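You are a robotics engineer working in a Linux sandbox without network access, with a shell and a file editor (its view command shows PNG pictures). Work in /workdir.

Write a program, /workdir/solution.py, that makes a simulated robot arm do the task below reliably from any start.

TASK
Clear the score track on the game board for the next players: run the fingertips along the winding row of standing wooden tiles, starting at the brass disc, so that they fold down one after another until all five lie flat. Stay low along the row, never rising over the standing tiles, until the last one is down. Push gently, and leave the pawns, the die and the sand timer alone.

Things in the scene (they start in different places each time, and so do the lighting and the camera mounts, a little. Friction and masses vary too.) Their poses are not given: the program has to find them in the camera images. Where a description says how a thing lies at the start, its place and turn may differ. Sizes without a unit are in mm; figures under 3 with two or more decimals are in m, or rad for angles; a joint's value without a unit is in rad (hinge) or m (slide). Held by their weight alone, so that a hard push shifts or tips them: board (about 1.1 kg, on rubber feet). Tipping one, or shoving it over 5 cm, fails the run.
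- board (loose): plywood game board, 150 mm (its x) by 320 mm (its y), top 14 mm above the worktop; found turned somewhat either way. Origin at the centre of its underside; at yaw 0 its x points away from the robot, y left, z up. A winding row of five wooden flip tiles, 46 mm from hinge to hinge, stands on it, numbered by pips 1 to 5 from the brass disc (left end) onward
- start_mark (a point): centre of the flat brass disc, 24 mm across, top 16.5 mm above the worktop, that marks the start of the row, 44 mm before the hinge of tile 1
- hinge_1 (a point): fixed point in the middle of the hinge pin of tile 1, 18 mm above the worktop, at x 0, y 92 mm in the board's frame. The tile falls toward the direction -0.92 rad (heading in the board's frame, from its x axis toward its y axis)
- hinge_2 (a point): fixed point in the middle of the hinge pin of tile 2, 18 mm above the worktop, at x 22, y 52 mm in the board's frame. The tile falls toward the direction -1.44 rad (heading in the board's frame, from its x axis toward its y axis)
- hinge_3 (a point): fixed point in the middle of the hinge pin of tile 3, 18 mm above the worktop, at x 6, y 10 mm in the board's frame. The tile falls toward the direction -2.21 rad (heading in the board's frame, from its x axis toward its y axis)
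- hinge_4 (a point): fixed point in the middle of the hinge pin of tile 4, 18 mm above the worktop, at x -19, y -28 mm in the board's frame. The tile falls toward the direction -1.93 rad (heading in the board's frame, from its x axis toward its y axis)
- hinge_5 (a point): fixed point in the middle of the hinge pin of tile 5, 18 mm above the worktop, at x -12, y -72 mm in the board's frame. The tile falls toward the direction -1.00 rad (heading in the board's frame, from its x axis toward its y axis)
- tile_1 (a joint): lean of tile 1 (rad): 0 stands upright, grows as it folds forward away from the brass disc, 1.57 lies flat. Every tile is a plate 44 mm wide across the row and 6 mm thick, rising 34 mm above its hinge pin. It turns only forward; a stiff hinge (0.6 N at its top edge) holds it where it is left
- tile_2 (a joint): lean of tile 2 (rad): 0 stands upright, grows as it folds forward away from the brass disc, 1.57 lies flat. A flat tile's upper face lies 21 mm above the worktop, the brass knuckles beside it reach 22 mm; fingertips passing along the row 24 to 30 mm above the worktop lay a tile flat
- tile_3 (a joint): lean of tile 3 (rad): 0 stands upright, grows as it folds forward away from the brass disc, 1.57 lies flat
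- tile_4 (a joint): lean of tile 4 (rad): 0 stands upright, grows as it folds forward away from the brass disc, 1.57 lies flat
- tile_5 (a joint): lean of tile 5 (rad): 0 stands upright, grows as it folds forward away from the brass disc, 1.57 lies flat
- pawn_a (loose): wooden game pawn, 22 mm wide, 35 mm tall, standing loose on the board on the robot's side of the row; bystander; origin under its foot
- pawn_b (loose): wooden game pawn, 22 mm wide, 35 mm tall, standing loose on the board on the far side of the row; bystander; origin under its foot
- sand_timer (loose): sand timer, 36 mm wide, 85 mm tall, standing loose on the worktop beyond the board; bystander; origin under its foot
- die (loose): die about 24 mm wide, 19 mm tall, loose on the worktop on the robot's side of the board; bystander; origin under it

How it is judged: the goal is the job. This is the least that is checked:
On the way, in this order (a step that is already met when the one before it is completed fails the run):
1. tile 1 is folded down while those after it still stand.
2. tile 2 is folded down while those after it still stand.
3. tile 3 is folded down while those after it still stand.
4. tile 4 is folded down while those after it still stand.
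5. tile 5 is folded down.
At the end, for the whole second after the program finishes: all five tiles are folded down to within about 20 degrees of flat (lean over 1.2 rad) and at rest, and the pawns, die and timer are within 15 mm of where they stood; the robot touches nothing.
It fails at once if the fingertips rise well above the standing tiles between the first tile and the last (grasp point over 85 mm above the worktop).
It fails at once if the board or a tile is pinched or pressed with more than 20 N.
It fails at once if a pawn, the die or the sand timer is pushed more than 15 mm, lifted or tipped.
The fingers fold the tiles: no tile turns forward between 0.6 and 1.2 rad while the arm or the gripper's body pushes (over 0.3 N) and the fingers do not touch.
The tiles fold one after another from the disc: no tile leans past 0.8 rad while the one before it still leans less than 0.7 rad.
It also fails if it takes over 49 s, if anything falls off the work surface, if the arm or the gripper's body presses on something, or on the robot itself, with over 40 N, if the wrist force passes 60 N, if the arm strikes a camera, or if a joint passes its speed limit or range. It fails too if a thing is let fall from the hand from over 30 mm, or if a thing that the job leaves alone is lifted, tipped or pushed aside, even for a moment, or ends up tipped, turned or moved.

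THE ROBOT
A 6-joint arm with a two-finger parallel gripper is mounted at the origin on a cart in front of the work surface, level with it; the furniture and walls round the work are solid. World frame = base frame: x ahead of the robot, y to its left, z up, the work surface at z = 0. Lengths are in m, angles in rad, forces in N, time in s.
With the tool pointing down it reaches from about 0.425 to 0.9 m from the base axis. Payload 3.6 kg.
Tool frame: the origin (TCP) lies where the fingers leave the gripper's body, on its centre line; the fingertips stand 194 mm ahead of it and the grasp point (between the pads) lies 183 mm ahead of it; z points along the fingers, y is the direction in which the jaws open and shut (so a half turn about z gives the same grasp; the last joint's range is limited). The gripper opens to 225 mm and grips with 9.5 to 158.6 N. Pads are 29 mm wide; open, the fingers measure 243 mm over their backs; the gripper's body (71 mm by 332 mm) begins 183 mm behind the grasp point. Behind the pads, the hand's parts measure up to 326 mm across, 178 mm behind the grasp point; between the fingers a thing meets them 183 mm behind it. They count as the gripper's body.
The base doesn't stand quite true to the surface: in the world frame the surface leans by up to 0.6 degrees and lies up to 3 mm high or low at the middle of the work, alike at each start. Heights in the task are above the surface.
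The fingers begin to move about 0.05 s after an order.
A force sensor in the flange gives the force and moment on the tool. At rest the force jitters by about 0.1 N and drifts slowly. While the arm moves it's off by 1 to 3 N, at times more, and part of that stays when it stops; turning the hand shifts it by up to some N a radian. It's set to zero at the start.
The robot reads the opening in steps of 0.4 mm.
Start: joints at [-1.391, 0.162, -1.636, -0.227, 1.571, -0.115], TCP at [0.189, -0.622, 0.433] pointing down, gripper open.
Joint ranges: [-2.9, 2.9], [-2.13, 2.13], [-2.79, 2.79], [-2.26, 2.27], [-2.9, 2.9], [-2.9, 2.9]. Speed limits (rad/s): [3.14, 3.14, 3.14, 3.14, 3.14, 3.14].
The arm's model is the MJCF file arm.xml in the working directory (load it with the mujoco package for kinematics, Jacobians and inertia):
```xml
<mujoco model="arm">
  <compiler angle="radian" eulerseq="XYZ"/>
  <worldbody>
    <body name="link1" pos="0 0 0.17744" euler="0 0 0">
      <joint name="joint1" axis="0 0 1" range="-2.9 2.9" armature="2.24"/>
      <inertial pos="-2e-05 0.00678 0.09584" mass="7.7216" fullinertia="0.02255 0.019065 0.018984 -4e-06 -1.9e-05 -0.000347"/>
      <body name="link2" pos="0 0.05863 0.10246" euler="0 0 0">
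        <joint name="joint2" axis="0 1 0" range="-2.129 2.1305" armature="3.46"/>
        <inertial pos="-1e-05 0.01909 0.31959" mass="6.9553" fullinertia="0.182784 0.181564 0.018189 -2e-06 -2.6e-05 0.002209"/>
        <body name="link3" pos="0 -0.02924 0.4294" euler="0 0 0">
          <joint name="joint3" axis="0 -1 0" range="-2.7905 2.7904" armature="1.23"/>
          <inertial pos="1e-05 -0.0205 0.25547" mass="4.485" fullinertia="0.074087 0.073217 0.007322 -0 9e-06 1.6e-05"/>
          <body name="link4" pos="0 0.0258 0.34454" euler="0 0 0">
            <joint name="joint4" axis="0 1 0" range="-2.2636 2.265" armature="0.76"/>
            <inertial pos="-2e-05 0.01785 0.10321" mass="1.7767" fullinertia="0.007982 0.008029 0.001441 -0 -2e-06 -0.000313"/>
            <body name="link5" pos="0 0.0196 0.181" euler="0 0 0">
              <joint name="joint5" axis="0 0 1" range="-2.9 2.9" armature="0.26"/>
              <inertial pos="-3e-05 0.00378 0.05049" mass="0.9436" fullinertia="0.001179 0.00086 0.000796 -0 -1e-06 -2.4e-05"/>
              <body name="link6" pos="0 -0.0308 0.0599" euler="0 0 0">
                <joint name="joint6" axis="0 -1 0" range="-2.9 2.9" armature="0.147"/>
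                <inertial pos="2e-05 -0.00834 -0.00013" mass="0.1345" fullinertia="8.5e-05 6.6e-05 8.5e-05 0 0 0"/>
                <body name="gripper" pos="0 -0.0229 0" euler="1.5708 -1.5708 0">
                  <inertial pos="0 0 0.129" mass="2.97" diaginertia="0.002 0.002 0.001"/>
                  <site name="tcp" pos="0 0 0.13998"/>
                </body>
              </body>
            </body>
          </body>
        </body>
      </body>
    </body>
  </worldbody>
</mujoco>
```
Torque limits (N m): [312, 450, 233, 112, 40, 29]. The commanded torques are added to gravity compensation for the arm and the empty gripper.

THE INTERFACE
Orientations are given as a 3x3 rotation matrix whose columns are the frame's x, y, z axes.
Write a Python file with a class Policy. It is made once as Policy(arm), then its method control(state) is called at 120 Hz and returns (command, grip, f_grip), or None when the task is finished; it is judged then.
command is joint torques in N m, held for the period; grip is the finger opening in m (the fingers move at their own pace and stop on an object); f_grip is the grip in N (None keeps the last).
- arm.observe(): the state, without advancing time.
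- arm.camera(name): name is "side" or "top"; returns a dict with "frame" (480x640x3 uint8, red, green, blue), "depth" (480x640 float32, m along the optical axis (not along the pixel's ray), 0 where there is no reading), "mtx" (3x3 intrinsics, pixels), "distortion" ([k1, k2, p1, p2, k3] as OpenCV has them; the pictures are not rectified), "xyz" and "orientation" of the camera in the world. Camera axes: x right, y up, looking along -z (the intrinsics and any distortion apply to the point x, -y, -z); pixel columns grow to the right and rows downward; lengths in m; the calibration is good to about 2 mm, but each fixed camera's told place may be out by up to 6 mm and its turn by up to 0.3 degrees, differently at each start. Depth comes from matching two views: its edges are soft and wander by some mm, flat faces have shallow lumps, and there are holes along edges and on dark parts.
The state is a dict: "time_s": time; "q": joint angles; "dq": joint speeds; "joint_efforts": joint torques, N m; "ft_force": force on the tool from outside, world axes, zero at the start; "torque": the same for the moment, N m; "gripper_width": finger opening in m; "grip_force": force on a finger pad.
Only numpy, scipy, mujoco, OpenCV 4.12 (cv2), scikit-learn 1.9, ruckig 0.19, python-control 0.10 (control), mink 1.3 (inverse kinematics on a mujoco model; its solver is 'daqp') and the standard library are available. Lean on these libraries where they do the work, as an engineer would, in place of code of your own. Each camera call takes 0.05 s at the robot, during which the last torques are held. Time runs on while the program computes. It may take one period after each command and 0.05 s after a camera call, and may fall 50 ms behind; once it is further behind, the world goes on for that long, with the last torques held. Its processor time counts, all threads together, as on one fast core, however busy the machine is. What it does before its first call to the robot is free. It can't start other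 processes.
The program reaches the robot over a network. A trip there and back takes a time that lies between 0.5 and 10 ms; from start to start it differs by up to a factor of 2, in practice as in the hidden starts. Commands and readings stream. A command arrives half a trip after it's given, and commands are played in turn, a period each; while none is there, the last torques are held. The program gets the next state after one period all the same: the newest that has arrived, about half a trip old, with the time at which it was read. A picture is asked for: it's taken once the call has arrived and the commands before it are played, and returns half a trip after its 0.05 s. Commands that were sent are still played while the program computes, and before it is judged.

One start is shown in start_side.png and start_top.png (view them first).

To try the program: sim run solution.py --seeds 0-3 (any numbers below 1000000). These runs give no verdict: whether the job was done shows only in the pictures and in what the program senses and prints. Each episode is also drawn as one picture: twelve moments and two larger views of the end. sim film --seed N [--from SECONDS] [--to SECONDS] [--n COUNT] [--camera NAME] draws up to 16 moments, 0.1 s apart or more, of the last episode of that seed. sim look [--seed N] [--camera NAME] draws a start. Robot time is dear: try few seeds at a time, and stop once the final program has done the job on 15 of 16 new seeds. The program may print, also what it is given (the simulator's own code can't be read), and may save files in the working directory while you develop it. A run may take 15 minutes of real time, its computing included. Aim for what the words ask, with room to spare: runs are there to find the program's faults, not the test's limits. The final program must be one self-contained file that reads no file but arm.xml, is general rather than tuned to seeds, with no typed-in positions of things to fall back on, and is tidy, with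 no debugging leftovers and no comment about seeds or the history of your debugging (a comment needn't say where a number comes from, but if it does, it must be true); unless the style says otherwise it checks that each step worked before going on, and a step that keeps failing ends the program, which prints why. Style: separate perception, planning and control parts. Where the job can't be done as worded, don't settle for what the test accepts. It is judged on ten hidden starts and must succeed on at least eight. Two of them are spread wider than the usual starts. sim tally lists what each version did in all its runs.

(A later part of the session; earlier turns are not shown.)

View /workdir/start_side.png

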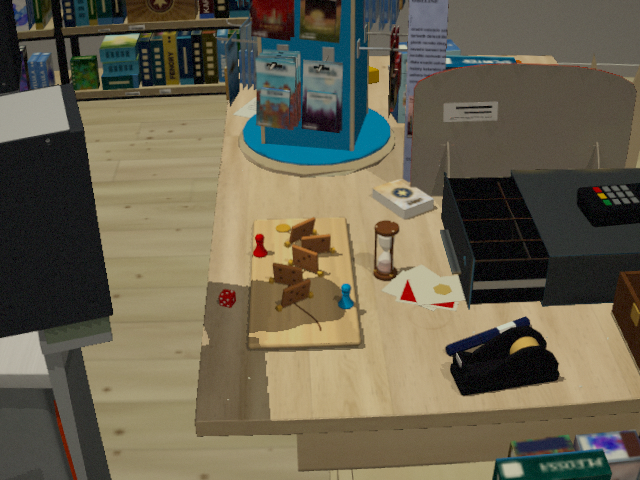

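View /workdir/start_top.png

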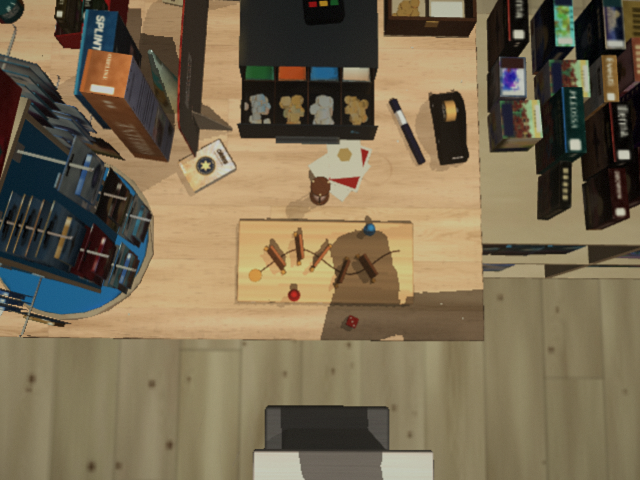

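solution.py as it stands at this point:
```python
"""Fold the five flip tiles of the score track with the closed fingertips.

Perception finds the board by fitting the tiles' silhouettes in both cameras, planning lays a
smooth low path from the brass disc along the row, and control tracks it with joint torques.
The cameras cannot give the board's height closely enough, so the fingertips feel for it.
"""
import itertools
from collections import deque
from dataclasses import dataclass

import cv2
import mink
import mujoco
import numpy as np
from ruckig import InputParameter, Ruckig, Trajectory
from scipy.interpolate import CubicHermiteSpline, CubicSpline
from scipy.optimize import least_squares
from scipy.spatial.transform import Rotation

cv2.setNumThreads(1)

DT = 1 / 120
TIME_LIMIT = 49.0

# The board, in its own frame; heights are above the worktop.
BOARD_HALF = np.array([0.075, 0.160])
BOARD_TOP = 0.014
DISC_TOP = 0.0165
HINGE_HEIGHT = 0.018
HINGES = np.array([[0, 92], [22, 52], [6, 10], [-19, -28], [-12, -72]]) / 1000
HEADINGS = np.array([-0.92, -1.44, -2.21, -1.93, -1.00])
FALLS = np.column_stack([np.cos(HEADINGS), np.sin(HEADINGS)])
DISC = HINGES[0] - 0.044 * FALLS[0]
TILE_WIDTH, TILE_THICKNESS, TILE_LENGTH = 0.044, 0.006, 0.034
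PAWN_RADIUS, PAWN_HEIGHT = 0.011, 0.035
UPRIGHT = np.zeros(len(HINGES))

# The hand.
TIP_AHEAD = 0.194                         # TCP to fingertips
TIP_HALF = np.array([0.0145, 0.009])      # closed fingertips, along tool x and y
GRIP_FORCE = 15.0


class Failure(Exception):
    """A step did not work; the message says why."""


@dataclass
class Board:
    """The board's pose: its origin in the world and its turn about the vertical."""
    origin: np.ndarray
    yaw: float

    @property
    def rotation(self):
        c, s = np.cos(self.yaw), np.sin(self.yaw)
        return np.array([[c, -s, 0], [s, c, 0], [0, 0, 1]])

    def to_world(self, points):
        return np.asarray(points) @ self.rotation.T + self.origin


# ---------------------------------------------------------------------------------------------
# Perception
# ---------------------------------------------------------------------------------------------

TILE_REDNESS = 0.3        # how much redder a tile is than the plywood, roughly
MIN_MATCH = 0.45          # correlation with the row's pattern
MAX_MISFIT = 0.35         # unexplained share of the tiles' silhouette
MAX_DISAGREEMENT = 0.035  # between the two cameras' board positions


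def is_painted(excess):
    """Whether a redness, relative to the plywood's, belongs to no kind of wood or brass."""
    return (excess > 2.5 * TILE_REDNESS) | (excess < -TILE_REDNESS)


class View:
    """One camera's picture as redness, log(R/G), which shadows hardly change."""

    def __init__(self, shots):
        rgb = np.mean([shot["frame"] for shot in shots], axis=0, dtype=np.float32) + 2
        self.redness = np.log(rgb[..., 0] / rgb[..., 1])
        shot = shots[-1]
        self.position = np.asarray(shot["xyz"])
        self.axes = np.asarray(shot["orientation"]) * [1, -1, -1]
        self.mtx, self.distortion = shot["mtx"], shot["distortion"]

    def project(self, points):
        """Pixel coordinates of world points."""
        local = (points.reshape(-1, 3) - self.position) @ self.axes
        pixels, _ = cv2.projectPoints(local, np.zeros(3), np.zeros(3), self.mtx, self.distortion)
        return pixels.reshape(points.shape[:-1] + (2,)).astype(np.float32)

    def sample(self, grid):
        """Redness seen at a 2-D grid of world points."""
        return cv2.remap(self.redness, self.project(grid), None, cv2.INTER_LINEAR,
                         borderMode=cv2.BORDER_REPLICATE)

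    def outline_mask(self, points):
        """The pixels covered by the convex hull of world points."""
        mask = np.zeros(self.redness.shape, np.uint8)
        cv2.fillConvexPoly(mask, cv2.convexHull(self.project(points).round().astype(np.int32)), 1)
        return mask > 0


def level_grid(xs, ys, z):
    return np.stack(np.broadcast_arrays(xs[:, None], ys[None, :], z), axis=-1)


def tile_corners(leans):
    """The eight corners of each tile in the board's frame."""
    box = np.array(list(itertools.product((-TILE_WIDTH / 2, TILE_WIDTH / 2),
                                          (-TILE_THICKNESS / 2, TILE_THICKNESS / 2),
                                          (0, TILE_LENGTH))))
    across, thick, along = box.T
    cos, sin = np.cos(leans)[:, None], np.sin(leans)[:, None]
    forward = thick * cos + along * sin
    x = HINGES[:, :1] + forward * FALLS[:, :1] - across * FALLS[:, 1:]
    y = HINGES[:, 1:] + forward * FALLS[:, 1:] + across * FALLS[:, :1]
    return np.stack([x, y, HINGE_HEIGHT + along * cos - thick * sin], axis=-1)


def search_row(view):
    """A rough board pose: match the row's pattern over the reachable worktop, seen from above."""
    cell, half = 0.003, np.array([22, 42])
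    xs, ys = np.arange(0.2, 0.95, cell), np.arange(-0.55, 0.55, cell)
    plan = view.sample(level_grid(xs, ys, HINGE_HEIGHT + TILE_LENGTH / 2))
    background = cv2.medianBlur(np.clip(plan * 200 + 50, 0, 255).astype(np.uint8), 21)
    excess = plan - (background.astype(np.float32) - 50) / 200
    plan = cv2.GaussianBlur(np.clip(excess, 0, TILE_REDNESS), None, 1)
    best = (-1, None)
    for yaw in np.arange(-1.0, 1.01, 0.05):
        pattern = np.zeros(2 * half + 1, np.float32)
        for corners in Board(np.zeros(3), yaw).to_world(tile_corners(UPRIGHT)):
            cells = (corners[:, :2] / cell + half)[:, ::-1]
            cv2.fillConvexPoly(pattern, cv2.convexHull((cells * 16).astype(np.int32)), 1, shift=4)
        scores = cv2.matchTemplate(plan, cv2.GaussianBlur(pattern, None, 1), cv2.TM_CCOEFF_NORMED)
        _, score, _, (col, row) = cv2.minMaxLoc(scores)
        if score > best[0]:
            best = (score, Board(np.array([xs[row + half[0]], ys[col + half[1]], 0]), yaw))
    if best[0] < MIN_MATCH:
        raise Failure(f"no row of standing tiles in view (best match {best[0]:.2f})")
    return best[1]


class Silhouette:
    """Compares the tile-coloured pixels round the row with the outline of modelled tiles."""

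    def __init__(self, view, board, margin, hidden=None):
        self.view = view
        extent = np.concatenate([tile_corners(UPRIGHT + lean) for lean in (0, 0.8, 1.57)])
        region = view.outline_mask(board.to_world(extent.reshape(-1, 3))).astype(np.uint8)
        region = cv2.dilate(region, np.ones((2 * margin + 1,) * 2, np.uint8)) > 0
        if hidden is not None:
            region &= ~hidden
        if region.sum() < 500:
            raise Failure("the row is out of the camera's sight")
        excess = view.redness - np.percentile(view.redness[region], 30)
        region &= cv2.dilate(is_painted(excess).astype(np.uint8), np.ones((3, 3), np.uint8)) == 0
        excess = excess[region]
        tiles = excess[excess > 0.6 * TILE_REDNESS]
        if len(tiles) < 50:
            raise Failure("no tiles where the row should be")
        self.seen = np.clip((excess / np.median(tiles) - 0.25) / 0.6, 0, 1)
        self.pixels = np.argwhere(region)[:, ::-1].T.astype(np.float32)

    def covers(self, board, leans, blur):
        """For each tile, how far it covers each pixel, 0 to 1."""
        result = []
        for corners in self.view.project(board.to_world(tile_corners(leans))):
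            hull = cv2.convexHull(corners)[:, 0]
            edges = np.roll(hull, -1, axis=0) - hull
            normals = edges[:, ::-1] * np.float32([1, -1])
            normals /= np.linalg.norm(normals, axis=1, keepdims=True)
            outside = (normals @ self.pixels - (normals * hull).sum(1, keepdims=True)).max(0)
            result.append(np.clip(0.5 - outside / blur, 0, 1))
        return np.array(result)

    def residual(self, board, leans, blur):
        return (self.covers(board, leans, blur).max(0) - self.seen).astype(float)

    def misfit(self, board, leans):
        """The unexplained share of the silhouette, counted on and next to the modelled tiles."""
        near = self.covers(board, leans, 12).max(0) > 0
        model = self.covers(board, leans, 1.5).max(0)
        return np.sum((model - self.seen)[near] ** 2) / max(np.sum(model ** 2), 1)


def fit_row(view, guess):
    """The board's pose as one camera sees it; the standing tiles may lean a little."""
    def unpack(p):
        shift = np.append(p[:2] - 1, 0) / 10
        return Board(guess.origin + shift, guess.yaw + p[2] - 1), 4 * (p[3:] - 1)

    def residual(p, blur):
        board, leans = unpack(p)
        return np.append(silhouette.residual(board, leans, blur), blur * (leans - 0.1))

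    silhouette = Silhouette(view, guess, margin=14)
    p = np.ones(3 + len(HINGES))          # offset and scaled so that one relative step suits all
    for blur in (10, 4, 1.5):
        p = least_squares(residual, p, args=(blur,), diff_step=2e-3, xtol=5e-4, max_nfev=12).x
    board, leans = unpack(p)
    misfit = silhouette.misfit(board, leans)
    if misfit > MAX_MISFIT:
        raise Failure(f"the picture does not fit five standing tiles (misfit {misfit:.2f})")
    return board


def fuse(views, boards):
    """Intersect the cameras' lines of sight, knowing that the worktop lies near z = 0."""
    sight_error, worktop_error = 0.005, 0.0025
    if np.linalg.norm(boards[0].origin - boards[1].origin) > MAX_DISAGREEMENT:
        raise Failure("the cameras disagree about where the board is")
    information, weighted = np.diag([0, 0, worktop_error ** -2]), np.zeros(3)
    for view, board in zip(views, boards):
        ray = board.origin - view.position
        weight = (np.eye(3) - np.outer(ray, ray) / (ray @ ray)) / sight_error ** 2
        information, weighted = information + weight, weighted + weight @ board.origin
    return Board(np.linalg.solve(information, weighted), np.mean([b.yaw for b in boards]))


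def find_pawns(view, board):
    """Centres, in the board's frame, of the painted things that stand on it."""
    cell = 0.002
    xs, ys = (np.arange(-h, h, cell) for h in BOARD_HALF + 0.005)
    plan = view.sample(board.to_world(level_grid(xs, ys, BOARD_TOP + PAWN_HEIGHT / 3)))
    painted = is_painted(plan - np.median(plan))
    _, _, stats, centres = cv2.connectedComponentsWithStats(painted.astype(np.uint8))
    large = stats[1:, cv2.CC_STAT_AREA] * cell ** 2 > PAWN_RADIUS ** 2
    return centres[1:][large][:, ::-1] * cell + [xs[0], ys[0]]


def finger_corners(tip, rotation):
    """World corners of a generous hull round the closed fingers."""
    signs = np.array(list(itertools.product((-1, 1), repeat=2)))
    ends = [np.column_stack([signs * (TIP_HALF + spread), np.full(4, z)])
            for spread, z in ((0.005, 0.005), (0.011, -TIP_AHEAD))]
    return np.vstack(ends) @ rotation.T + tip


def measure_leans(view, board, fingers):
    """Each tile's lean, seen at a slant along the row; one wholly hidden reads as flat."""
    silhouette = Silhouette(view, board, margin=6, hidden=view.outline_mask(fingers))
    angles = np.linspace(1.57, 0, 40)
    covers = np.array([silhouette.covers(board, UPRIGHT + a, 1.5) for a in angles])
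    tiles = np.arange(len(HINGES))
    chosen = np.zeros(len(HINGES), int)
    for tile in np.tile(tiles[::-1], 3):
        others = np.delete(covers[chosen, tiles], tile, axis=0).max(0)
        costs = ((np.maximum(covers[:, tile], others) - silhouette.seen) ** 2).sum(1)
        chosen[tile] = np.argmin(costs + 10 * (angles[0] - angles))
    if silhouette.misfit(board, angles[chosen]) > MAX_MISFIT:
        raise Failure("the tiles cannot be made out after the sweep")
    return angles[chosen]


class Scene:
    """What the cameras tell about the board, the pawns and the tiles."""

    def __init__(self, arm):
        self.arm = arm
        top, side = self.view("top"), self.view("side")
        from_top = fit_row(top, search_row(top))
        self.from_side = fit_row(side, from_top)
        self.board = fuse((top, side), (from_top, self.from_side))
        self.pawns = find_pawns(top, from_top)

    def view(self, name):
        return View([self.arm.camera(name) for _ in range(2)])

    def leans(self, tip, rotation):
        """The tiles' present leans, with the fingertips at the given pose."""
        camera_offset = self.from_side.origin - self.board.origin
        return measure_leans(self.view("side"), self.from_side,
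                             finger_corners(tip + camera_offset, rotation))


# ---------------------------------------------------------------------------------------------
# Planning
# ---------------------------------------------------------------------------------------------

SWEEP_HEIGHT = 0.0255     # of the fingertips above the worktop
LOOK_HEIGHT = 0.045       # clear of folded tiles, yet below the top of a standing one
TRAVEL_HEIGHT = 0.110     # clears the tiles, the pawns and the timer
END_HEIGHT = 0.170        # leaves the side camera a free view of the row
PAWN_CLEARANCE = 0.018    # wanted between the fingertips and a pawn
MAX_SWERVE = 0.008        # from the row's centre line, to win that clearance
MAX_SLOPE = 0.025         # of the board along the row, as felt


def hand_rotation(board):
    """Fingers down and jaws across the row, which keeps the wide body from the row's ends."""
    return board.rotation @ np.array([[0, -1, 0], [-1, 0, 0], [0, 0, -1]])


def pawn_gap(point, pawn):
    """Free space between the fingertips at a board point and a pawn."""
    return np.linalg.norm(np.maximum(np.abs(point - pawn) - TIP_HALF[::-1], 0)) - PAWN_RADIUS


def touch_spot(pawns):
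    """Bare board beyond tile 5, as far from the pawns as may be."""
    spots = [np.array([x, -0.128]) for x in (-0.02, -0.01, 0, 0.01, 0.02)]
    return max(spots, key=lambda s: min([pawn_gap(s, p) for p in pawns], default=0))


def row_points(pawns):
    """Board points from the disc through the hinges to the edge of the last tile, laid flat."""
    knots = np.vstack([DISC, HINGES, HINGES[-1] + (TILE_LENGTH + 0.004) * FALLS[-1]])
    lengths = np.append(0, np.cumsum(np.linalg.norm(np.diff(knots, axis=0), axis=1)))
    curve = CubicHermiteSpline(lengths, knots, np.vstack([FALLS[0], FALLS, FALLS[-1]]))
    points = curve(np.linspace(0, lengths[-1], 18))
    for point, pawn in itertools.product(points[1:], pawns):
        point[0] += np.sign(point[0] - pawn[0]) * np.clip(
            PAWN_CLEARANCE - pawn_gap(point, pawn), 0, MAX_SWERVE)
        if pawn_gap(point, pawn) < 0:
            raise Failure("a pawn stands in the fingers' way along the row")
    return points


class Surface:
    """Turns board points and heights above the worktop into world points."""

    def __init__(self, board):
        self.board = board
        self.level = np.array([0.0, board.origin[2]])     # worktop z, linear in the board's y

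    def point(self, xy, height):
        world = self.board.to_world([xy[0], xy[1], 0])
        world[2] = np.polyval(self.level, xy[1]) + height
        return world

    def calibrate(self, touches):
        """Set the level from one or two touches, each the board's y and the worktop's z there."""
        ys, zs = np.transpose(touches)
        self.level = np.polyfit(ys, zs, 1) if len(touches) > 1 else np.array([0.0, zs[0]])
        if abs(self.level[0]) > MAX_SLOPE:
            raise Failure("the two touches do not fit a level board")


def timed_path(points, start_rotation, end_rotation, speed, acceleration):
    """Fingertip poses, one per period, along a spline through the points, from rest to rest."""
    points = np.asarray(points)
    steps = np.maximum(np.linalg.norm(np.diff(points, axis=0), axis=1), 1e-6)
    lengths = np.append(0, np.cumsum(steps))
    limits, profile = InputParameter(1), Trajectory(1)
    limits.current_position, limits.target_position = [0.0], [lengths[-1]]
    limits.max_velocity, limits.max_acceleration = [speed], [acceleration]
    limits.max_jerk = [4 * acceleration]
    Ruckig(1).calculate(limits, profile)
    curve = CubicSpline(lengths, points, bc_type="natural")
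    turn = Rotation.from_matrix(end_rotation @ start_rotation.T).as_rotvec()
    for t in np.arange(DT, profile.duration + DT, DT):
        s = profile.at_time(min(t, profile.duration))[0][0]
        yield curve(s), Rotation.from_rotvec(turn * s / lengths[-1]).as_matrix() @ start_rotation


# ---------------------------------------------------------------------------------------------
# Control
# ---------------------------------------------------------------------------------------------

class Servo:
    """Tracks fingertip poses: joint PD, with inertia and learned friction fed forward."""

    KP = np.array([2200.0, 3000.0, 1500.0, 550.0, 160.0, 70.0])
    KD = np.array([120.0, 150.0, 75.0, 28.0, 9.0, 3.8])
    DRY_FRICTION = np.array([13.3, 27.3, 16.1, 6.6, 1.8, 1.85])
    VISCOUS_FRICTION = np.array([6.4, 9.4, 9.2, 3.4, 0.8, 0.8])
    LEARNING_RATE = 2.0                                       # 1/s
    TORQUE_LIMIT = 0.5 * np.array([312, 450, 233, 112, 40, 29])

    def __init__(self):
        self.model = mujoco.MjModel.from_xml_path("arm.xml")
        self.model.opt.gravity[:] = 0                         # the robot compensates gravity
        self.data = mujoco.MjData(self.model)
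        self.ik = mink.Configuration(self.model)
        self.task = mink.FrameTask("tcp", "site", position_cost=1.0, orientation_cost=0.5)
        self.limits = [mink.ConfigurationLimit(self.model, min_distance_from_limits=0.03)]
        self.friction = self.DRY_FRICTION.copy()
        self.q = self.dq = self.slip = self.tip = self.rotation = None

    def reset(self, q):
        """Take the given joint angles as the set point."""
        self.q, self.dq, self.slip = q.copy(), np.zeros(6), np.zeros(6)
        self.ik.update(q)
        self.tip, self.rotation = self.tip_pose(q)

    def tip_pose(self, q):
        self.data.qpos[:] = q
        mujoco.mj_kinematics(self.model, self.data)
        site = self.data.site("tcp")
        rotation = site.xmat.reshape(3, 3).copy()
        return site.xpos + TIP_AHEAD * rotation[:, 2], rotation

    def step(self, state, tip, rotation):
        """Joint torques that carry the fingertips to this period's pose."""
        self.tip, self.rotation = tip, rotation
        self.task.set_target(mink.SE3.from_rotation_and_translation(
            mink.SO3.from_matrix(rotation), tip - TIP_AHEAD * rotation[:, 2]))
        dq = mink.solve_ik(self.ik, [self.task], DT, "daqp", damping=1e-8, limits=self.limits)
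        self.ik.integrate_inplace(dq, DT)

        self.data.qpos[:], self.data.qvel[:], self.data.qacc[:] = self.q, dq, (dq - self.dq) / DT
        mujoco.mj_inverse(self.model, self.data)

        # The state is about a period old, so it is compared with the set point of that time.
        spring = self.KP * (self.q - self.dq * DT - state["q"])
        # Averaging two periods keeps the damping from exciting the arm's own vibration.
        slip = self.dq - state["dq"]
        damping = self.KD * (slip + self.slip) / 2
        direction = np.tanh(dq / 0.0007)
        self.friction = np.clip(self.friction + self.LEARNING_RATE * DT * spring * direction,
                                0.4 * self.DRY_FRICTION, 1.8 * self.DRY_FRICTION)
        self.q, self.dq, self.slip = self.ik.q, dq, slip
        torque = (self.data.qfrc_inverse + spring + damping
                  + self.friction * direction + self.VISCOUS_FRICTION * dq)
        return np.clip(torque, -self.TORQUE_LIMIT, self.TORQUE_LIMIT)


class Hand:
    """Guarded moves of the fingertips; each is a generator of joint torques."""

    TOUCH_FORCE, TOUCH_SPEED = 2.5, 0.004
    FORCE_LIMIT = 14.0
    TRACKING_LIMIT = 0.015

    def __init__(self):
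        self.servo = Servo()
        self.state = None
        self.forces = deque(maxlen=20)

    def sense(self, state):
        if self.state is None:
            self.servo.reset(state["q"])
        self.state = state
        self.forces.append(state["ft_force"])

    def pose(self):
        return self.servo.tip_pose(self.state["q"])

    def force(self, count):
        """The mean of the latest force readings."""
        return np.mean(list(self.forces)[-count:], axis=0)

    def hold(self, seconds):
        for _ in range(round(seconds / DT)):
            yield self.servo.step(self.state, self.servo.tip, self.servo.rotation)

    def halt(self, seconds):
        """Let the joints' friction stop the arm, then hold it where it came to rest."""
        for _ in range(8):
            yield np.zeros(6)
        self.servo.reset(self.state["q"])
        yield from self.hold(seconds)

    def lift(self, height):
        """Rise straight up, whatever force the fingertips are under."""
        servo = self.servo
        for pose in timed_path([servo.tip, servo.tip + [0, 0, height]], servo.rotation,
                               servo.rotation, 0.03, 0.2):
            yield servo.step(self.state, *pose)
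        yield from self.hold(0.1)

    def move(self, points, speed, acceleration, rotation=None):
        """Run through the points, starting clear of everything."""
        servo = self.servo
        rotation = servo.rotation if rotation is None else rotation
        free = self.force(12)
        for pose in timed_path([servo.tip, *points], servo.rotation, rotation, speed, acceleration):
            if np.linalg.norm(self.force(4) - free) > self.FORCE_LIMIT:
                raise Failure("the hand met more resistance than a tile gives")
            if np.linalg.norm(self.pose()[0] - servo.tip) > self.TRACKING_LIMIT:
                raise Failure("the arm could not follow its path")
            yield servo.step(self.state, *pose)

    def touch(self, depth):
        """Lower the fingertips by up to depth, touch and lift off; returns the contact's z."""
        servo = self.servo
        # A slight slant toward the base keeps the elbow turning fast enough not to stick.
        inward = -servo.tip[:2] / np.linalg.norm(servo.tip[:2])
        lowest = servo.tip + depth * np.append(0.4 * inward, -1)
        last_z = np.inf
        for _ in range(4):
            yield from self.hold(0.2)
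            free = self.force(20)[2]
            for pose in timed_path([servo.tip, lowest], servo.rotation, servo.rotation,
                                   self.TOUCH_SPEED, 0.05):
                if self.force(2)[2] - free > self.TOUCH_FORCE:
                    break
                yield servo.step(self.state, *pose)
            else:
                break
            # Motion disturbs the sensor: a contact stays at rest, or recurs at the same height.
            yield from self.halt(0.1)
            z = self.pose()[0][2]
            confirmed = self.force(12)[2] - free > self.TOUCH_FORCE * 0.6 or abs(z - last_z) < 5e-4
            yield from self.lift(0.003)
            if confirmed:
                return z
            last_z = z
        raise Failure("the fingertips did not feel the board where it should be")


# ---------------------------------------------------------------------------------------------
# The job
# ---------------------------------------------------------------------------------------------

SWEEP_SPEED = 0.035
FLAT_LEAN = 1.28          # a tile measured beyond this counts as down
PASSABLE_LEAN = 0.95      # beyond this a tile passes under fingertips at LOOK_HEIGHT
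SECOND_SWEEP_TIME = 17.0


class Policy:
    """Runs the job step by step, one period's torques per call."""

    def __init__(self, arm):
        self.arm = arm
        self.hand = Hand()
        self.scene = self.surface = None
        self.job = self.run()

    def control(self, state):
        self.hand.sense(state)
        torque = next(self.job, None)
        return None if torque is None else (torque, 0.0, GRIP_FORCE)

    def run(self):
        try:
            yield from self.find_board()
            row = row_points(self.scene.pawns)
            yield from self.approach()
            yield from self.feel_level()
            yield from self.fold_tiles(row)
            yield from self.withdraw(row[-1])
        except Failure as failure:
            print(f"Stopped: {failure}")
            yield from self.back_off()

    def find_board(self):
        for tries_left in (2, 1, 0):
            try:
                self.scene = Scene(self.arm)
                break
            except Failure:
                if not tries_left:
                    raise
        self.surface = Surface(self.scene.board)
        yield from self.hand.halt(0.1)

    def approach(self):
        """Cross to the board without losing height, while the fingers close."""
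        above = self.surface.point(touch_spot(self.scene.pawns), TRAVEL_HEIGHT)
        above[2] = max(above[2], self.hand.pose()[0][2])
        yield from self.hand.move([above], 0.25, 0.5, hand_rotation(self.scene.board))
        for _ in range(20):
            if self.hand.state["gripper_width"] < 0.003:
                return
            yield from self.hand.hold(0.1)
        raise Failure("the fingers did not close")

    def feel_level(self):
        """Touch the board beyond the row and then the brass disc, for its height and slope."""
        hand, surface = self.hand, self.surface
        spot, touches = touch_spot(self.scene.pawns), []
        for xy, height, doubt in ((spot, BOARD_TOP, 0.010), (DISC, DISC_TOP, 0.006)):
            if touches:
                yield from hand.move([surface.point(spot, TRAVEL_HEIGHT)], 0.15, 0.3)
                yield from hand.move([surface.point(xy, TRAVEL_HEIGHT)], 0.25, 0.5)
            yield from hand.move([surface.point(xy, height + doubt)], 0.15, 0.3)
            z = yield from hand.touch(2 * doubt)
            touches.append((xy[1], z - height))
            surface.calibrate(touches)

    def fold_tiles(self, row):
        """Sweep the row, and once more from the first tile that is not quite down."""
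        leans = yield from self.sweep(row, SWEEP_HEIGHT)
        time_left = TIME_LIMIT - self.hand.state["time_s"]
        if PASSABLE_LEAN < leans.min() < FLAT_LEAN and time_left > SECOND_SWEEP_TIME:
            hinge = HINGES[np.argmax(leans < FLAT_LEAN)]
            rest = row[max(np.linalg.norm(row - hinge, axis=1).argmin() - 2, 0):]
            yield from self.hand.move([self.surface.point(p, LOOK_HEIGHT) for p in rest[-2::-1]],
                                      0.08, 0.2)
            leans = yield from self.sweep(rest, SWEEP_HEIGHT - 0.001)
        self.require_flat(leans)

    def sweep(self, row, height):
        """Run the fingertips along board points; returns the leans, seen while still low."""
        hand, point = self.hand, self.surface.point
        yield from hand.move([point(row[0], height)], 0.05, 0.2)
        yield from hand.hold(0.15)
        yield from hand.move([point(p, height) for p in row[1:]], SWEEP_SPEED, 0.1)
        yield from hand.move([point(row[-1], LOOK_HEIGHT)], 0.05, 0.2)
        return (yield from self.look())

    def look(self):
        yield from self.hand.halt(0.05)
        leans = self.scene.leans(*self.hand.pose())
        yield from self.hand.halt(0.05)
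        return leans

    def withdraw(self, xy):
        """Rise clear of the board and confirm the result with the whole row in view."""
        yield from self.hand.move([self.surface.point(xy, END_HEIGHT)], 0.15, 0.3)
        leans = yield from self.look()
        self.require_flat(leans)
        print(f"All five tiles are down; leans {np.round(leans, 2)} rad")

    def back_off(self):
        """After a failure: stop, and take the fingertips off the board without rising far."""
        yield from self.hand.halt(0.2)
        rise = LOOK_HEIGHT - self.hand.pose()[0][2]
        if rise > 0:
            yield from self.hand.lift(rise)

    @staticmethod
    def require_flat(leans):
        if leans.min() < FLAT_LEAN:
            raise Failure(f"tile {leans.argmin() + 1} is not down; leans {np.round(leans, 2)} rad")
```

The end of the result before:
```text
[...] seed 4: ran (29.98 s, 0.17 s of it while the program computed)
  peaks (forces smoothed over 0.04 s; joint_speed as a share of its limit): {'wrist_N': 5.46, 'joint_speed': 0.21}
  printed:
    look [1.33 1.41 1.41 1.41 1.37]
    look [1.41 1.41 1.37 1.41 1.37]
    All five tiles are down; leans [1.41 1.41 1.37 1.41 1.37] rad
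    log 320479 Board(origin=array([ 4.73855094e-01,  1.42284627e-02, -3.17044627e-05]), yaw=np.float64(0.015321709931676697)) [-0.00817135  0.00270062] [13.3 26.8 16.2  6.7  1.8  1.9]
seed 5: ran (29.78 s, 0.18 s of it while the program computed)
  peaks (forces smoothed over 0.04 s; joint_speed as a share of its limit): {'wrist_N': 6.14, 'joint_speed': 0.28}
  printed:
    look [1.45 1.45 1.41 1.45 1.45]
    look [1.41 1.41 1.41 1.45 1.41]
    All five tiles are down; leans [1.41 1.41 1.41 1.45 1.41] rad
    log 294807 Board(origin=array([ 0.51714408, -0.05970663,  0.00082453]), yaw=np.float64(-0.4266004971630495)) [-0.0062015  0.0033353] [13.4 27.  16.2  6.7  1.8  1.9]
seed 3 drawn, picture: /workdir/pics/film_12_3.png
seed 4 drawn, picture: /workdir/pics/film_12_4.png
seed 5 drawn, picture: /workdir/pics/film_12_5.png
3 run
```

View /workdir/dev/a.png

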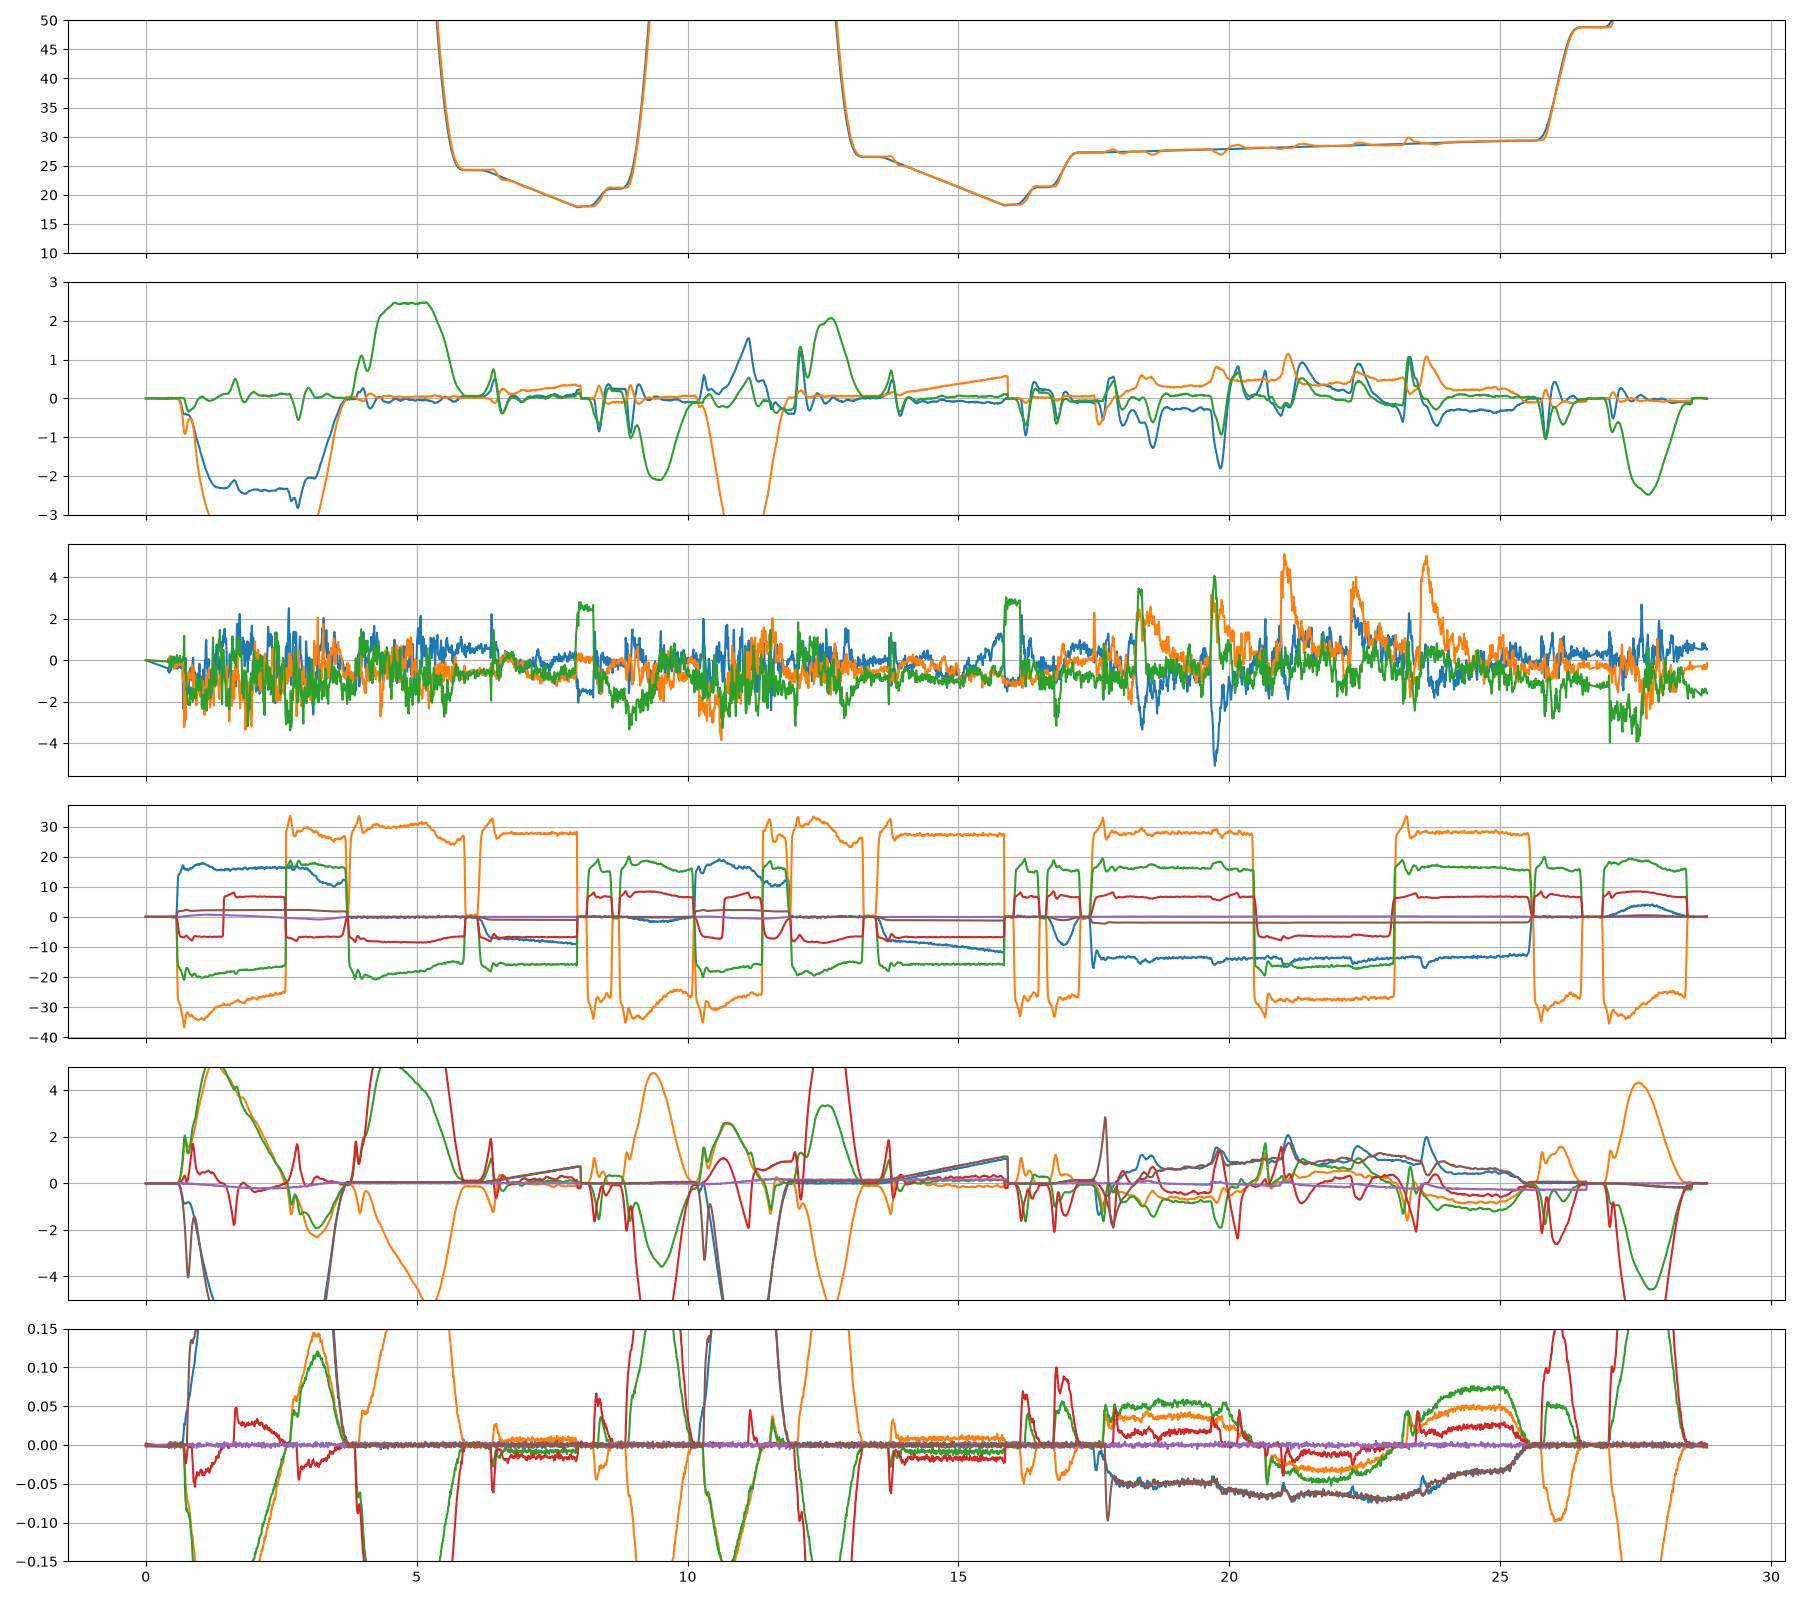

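```bash
cd /workdir; cat > dev/o.py <<'E'
import sys,pickle;sys.path.insert(0,'.')
from solution import *
cols=[]
for k in sys.argv[1:]:
    L,S,*_=pickle.load(open('dev/log_%s.p'%k,'rb'));sh=[c for n,i,c in S]
    top,side=View(sh[:2]),View(sh[2:4]);a=fit_row(top,search_row(top));b=fit_row(side,a)
    c=side.project(b.origin[None])[0].astype(int);col=[]
    for shots,l in((sh[2:4],UPRIGHT+.2),(sh[4:6],None),(sh[-2:],UPRIGHT+1.43)):
        im=cv2.resize(np.mean([x['frame'] for x in shots],0).astype('u1')[...,::-1],None,fx=5,fy=5,interpolation=cv2.INTER_CUBIC)
        if l is not None:
          for p in side.project(b.to_world(tile_corners(l))): cv2.polylines(im,[cv2.convexHull((p*5+2).astype('i4'))],1,(0,255,0))
        col.append(im[c[1]*5-380:c[1]*5+240,c[0]*5-300:c[0]*5+300])
    cols.append(np.hstack(col))
cv2.imwrite('dev/a.png',np.vstack(cols))
E
python3 dev/o.py 319728 320479 294807
```

View /workdir/dev/a.png

View /workdir/pics/film_12_5.png

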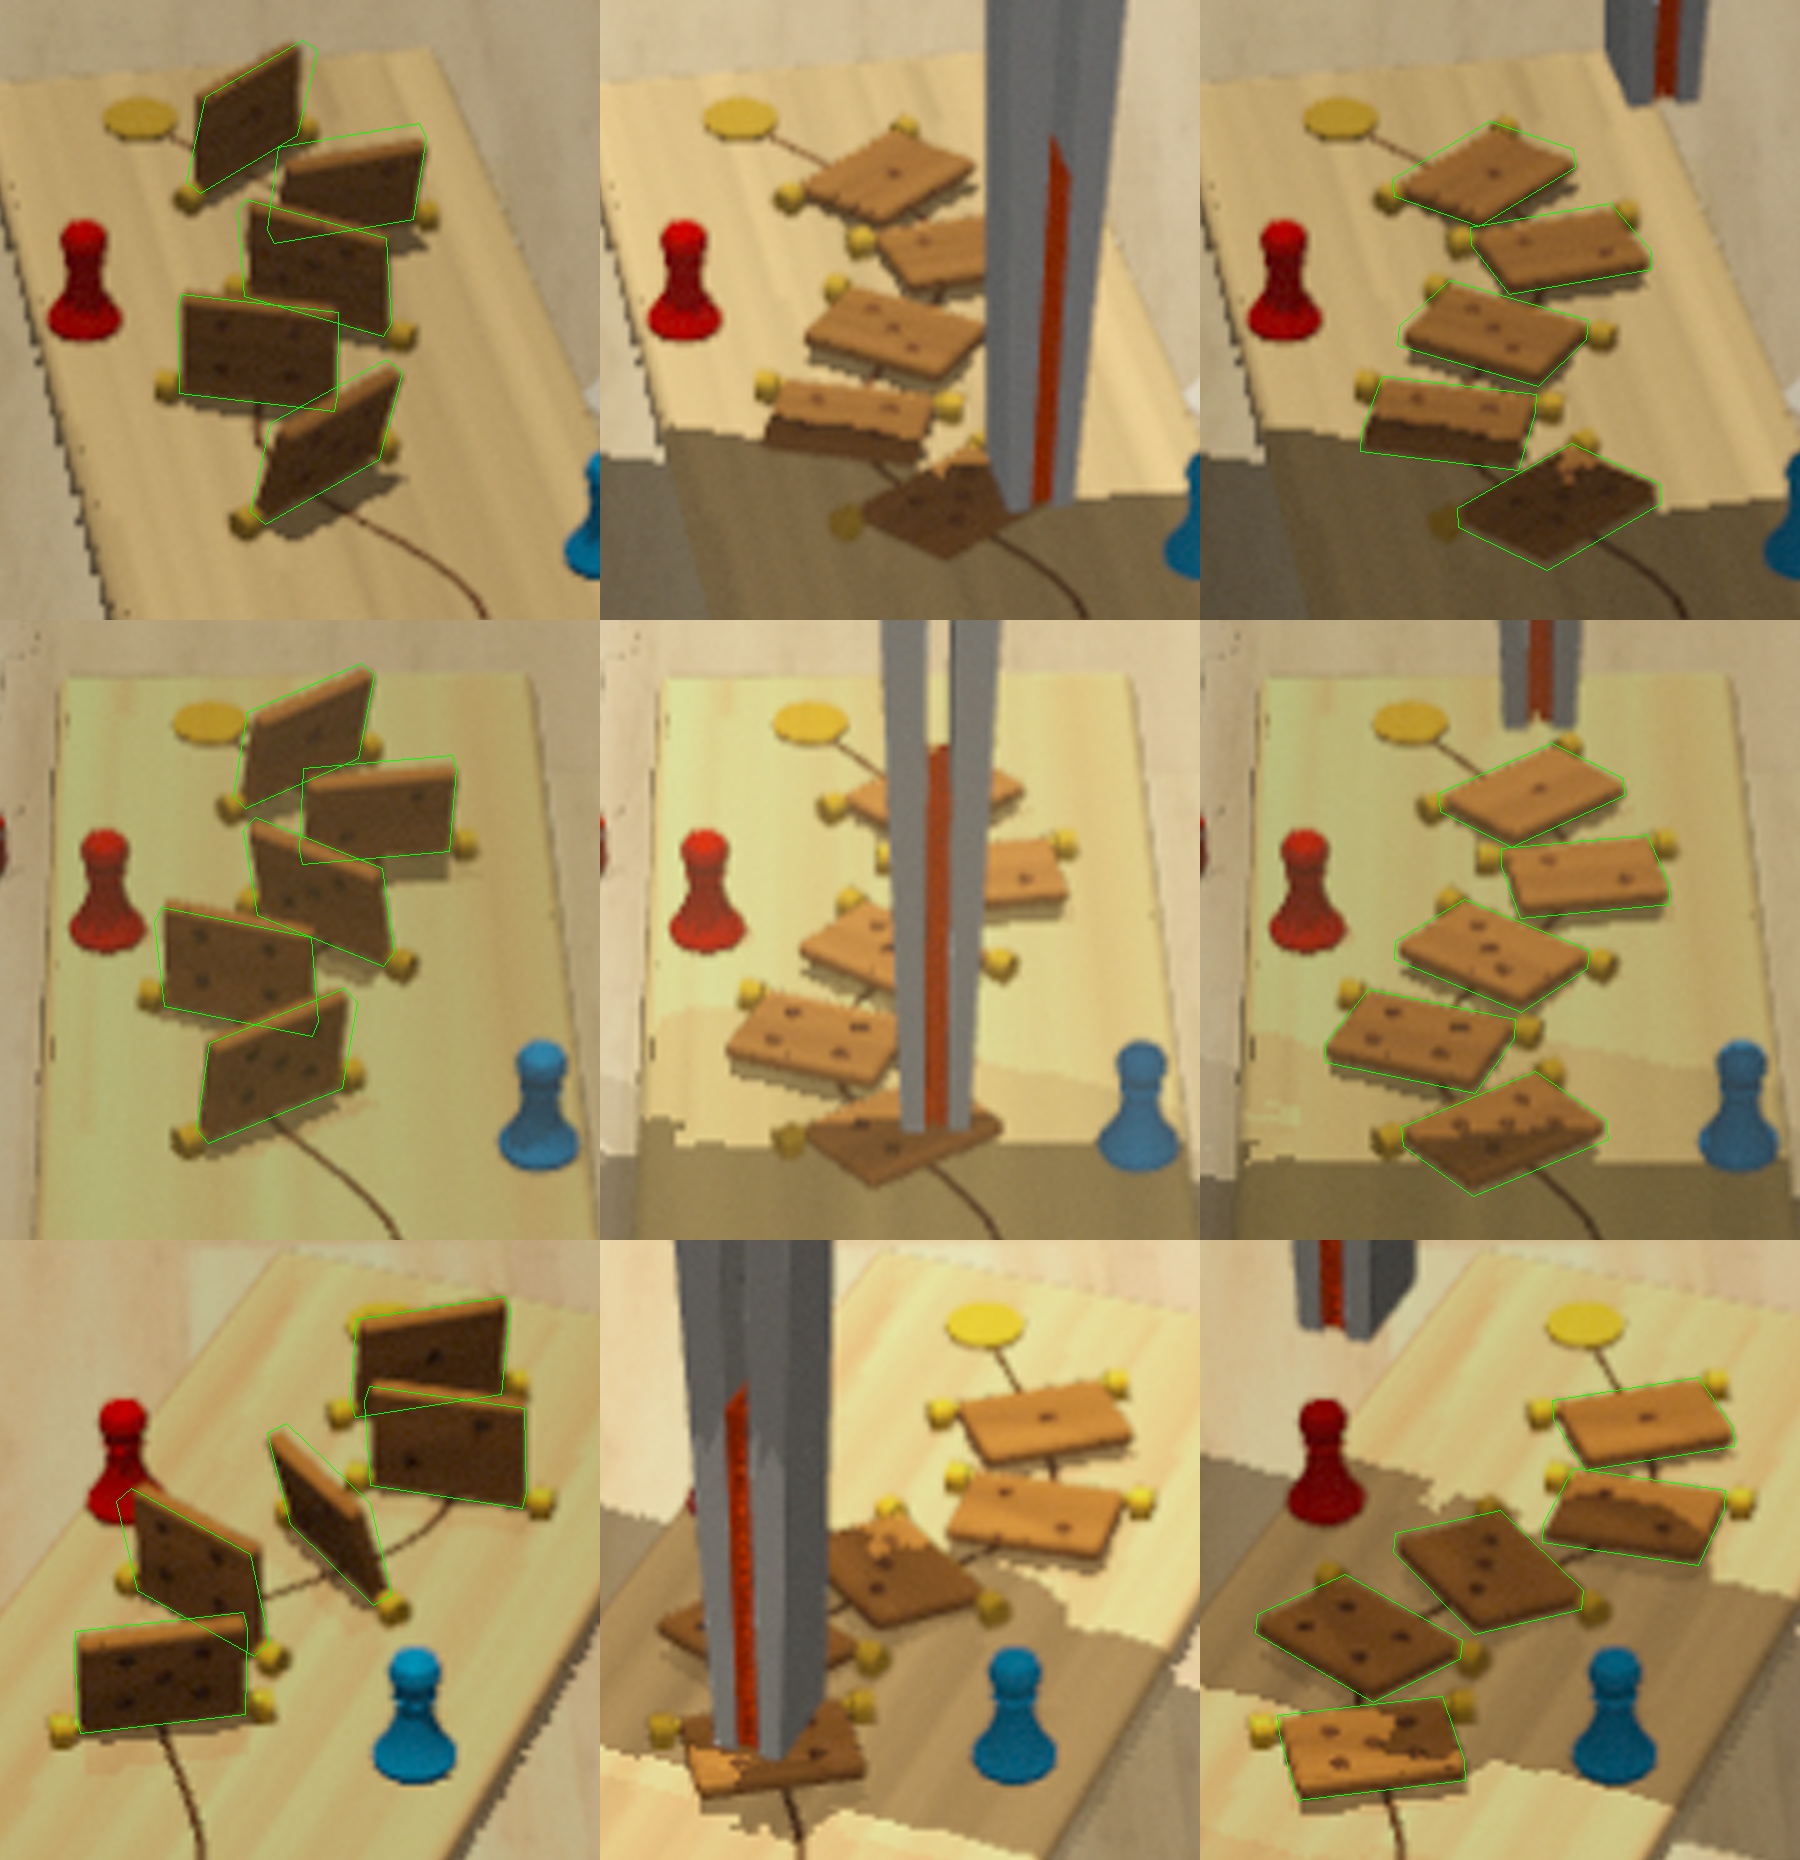

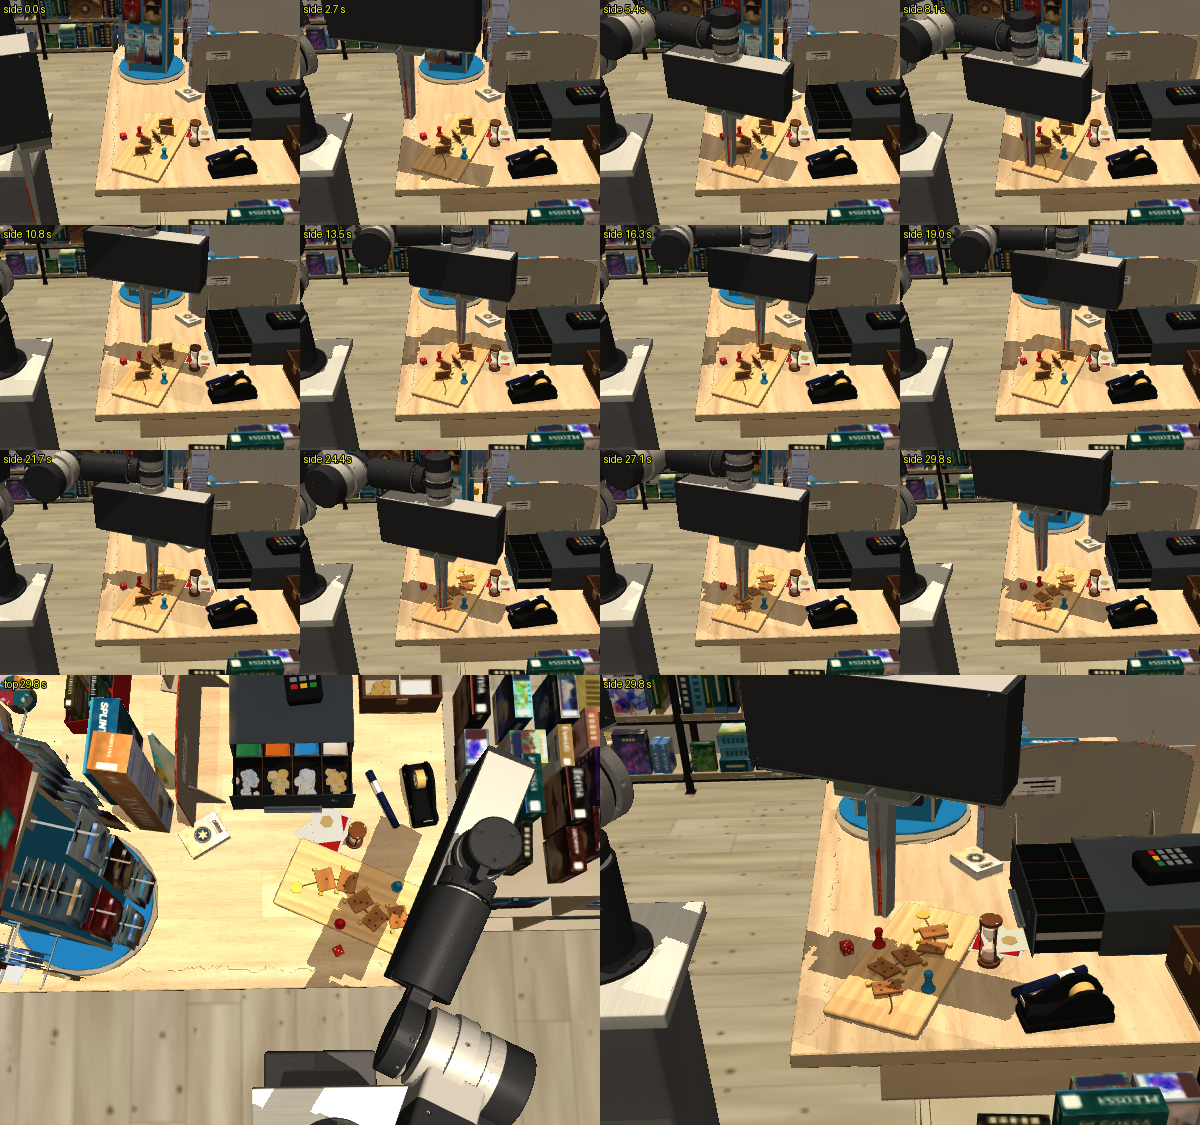

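```bash
cd /workdir; cat > dev/s.py <<'E'
import sys,pickle,glob;sys.path.insert(0,'.')
from solution import *
rng=np.random.default_rng(0)
def mod(c,g,h,n,off):
    c=dict(c);f=c['frame']*np.array(g);f=f*(1-h)+h*200
    c['frame']=np.clip(f+rng.normal(0,n,f.shape),0,255).astype('u1');c['xyz']=c['xyz']+off;return c
cases={'plain':(1,0,0,0),'bright':(1.45,0,0,0),'dim':(.4,0,3,0),'haze':(1,.25,2,0),'blue':([.8,1,1.2],0,0,0),'warm':([1.25,1,.8],0,0,0),'off+':(1,0,0,np.array([.012,.016,0])),'off-':(1,0,0,np.array([-.012,-.016,0]))}
for f in sorted(glob.glob('dev/log_*.p')):
    L,S,*_=pickle.load(open(f,'rb'));sh=[c for n,i,c in S];out=[];ref=None
    for k,(g,h,n,off) in cases.items():
        try:
            top=View([mod(c,g,h,n,0) for c in sh[:2]]);side=View([mod(c,g,h,n,off) for c in sh[2:4]])
            a=fit_row(top,search_row(top));b=fit_row(side,a);v=np.r_[a.origin[:2],(b.origin-off)[:2]]
            ref=v if ref is None else ref
            out.append('%s %.1f/%d'%(k,abs(v-ref).max()*1e3,len(find_pawns(top,a))))
        except Failure as e: out.append(f'{k} FAIL {e}')
    print(f[8:14],' | '.join(out))
E
python3 dev/s.py
sed 's/self.sweep(row, SWEEP_HEIGHT)/self.sweep(row, 0.034)/' solution.py | cat - dev/tail.py > dev/run2.py; sim run dev/run2.py --seeds 6
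```

```text
294807 plain 0.0/3 | bright 1.2/3 | dim 0.2/3 | haze 2.2/3 | blue 0.0/3 | warm 0.0/3 | off+ 0.0/3 | off- 0.0/3
304463 plain 0.0/2 | bright FAIL the picture does not fit five standing tiles (misfit 0.39) | dim 0.7/2 | haze 1.4/1 | blue 0.0/2 | warm FAIL the picture does not fit five standing tiles (misfit 0.45) | off+ 0.0/2 | off- 0.0/2
318278 plain 0.0/2 | bright 1.9/2 | dim 0.1/2 | haze FAIL the picture does not fit five standing tiles (misfit 0.42) | blue 0.0/2 | warm 0.6/2 | off+ 0.0/2 | off- 0.0/2
318489 plain 0.0/2 | bright FAIL the picture does not fit five standing tiles (misfit 0.36) | dim 0.4/2 | haze 2.0/1 | blue 0.0/2 | warm 1.0/2 | off+ 0.1/2 | off- 0.1/2
319728 plain 0.0/2 | bright 1.6/2 | dim 0.3/2 | haze FAIL no tiles where the row should be | blue 0.0/2 | warm 0.3/2 | off+ 0.0/2 | off- 0.0/2
320479 plain 0.0/2 | bright 1.0/2 | dim 0.4/2 | haze 4.3/2 | blue 0.0/2 | warm 0.2/2 | off+ 0.6/2 | off- 0.2/2
seed 6: ran (44.41 s, 0.16 s of it while the program computed)
  peaks (forces smoothed over 0.04 s; joint_speed as a share of its limit): {'wrist_N': 6.16, 'joint_speed': 0.17}
  printed:
    look [1.21 1.17 1.17 1.17 1.13]
    look [1.49 1.49 1.45 1.45 1.41]
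    look [1.49 1.49 1.45 1.45 1.45]
    All five tiles are down; leans [1.49 1.49 1.45 1.45 1.45] rad
    log 302584 Board(origin=array([0.56259322, 0.02379219, 0.00099031]), yaw=np.float64(0.4341651009246358)) [-0.0086085   0.00297959] [13.1 28.1 16.2  6.7  1.8  1.8]
seed 6 drawn, picture: /workdir/pics/film_13_6.png
1 run
```

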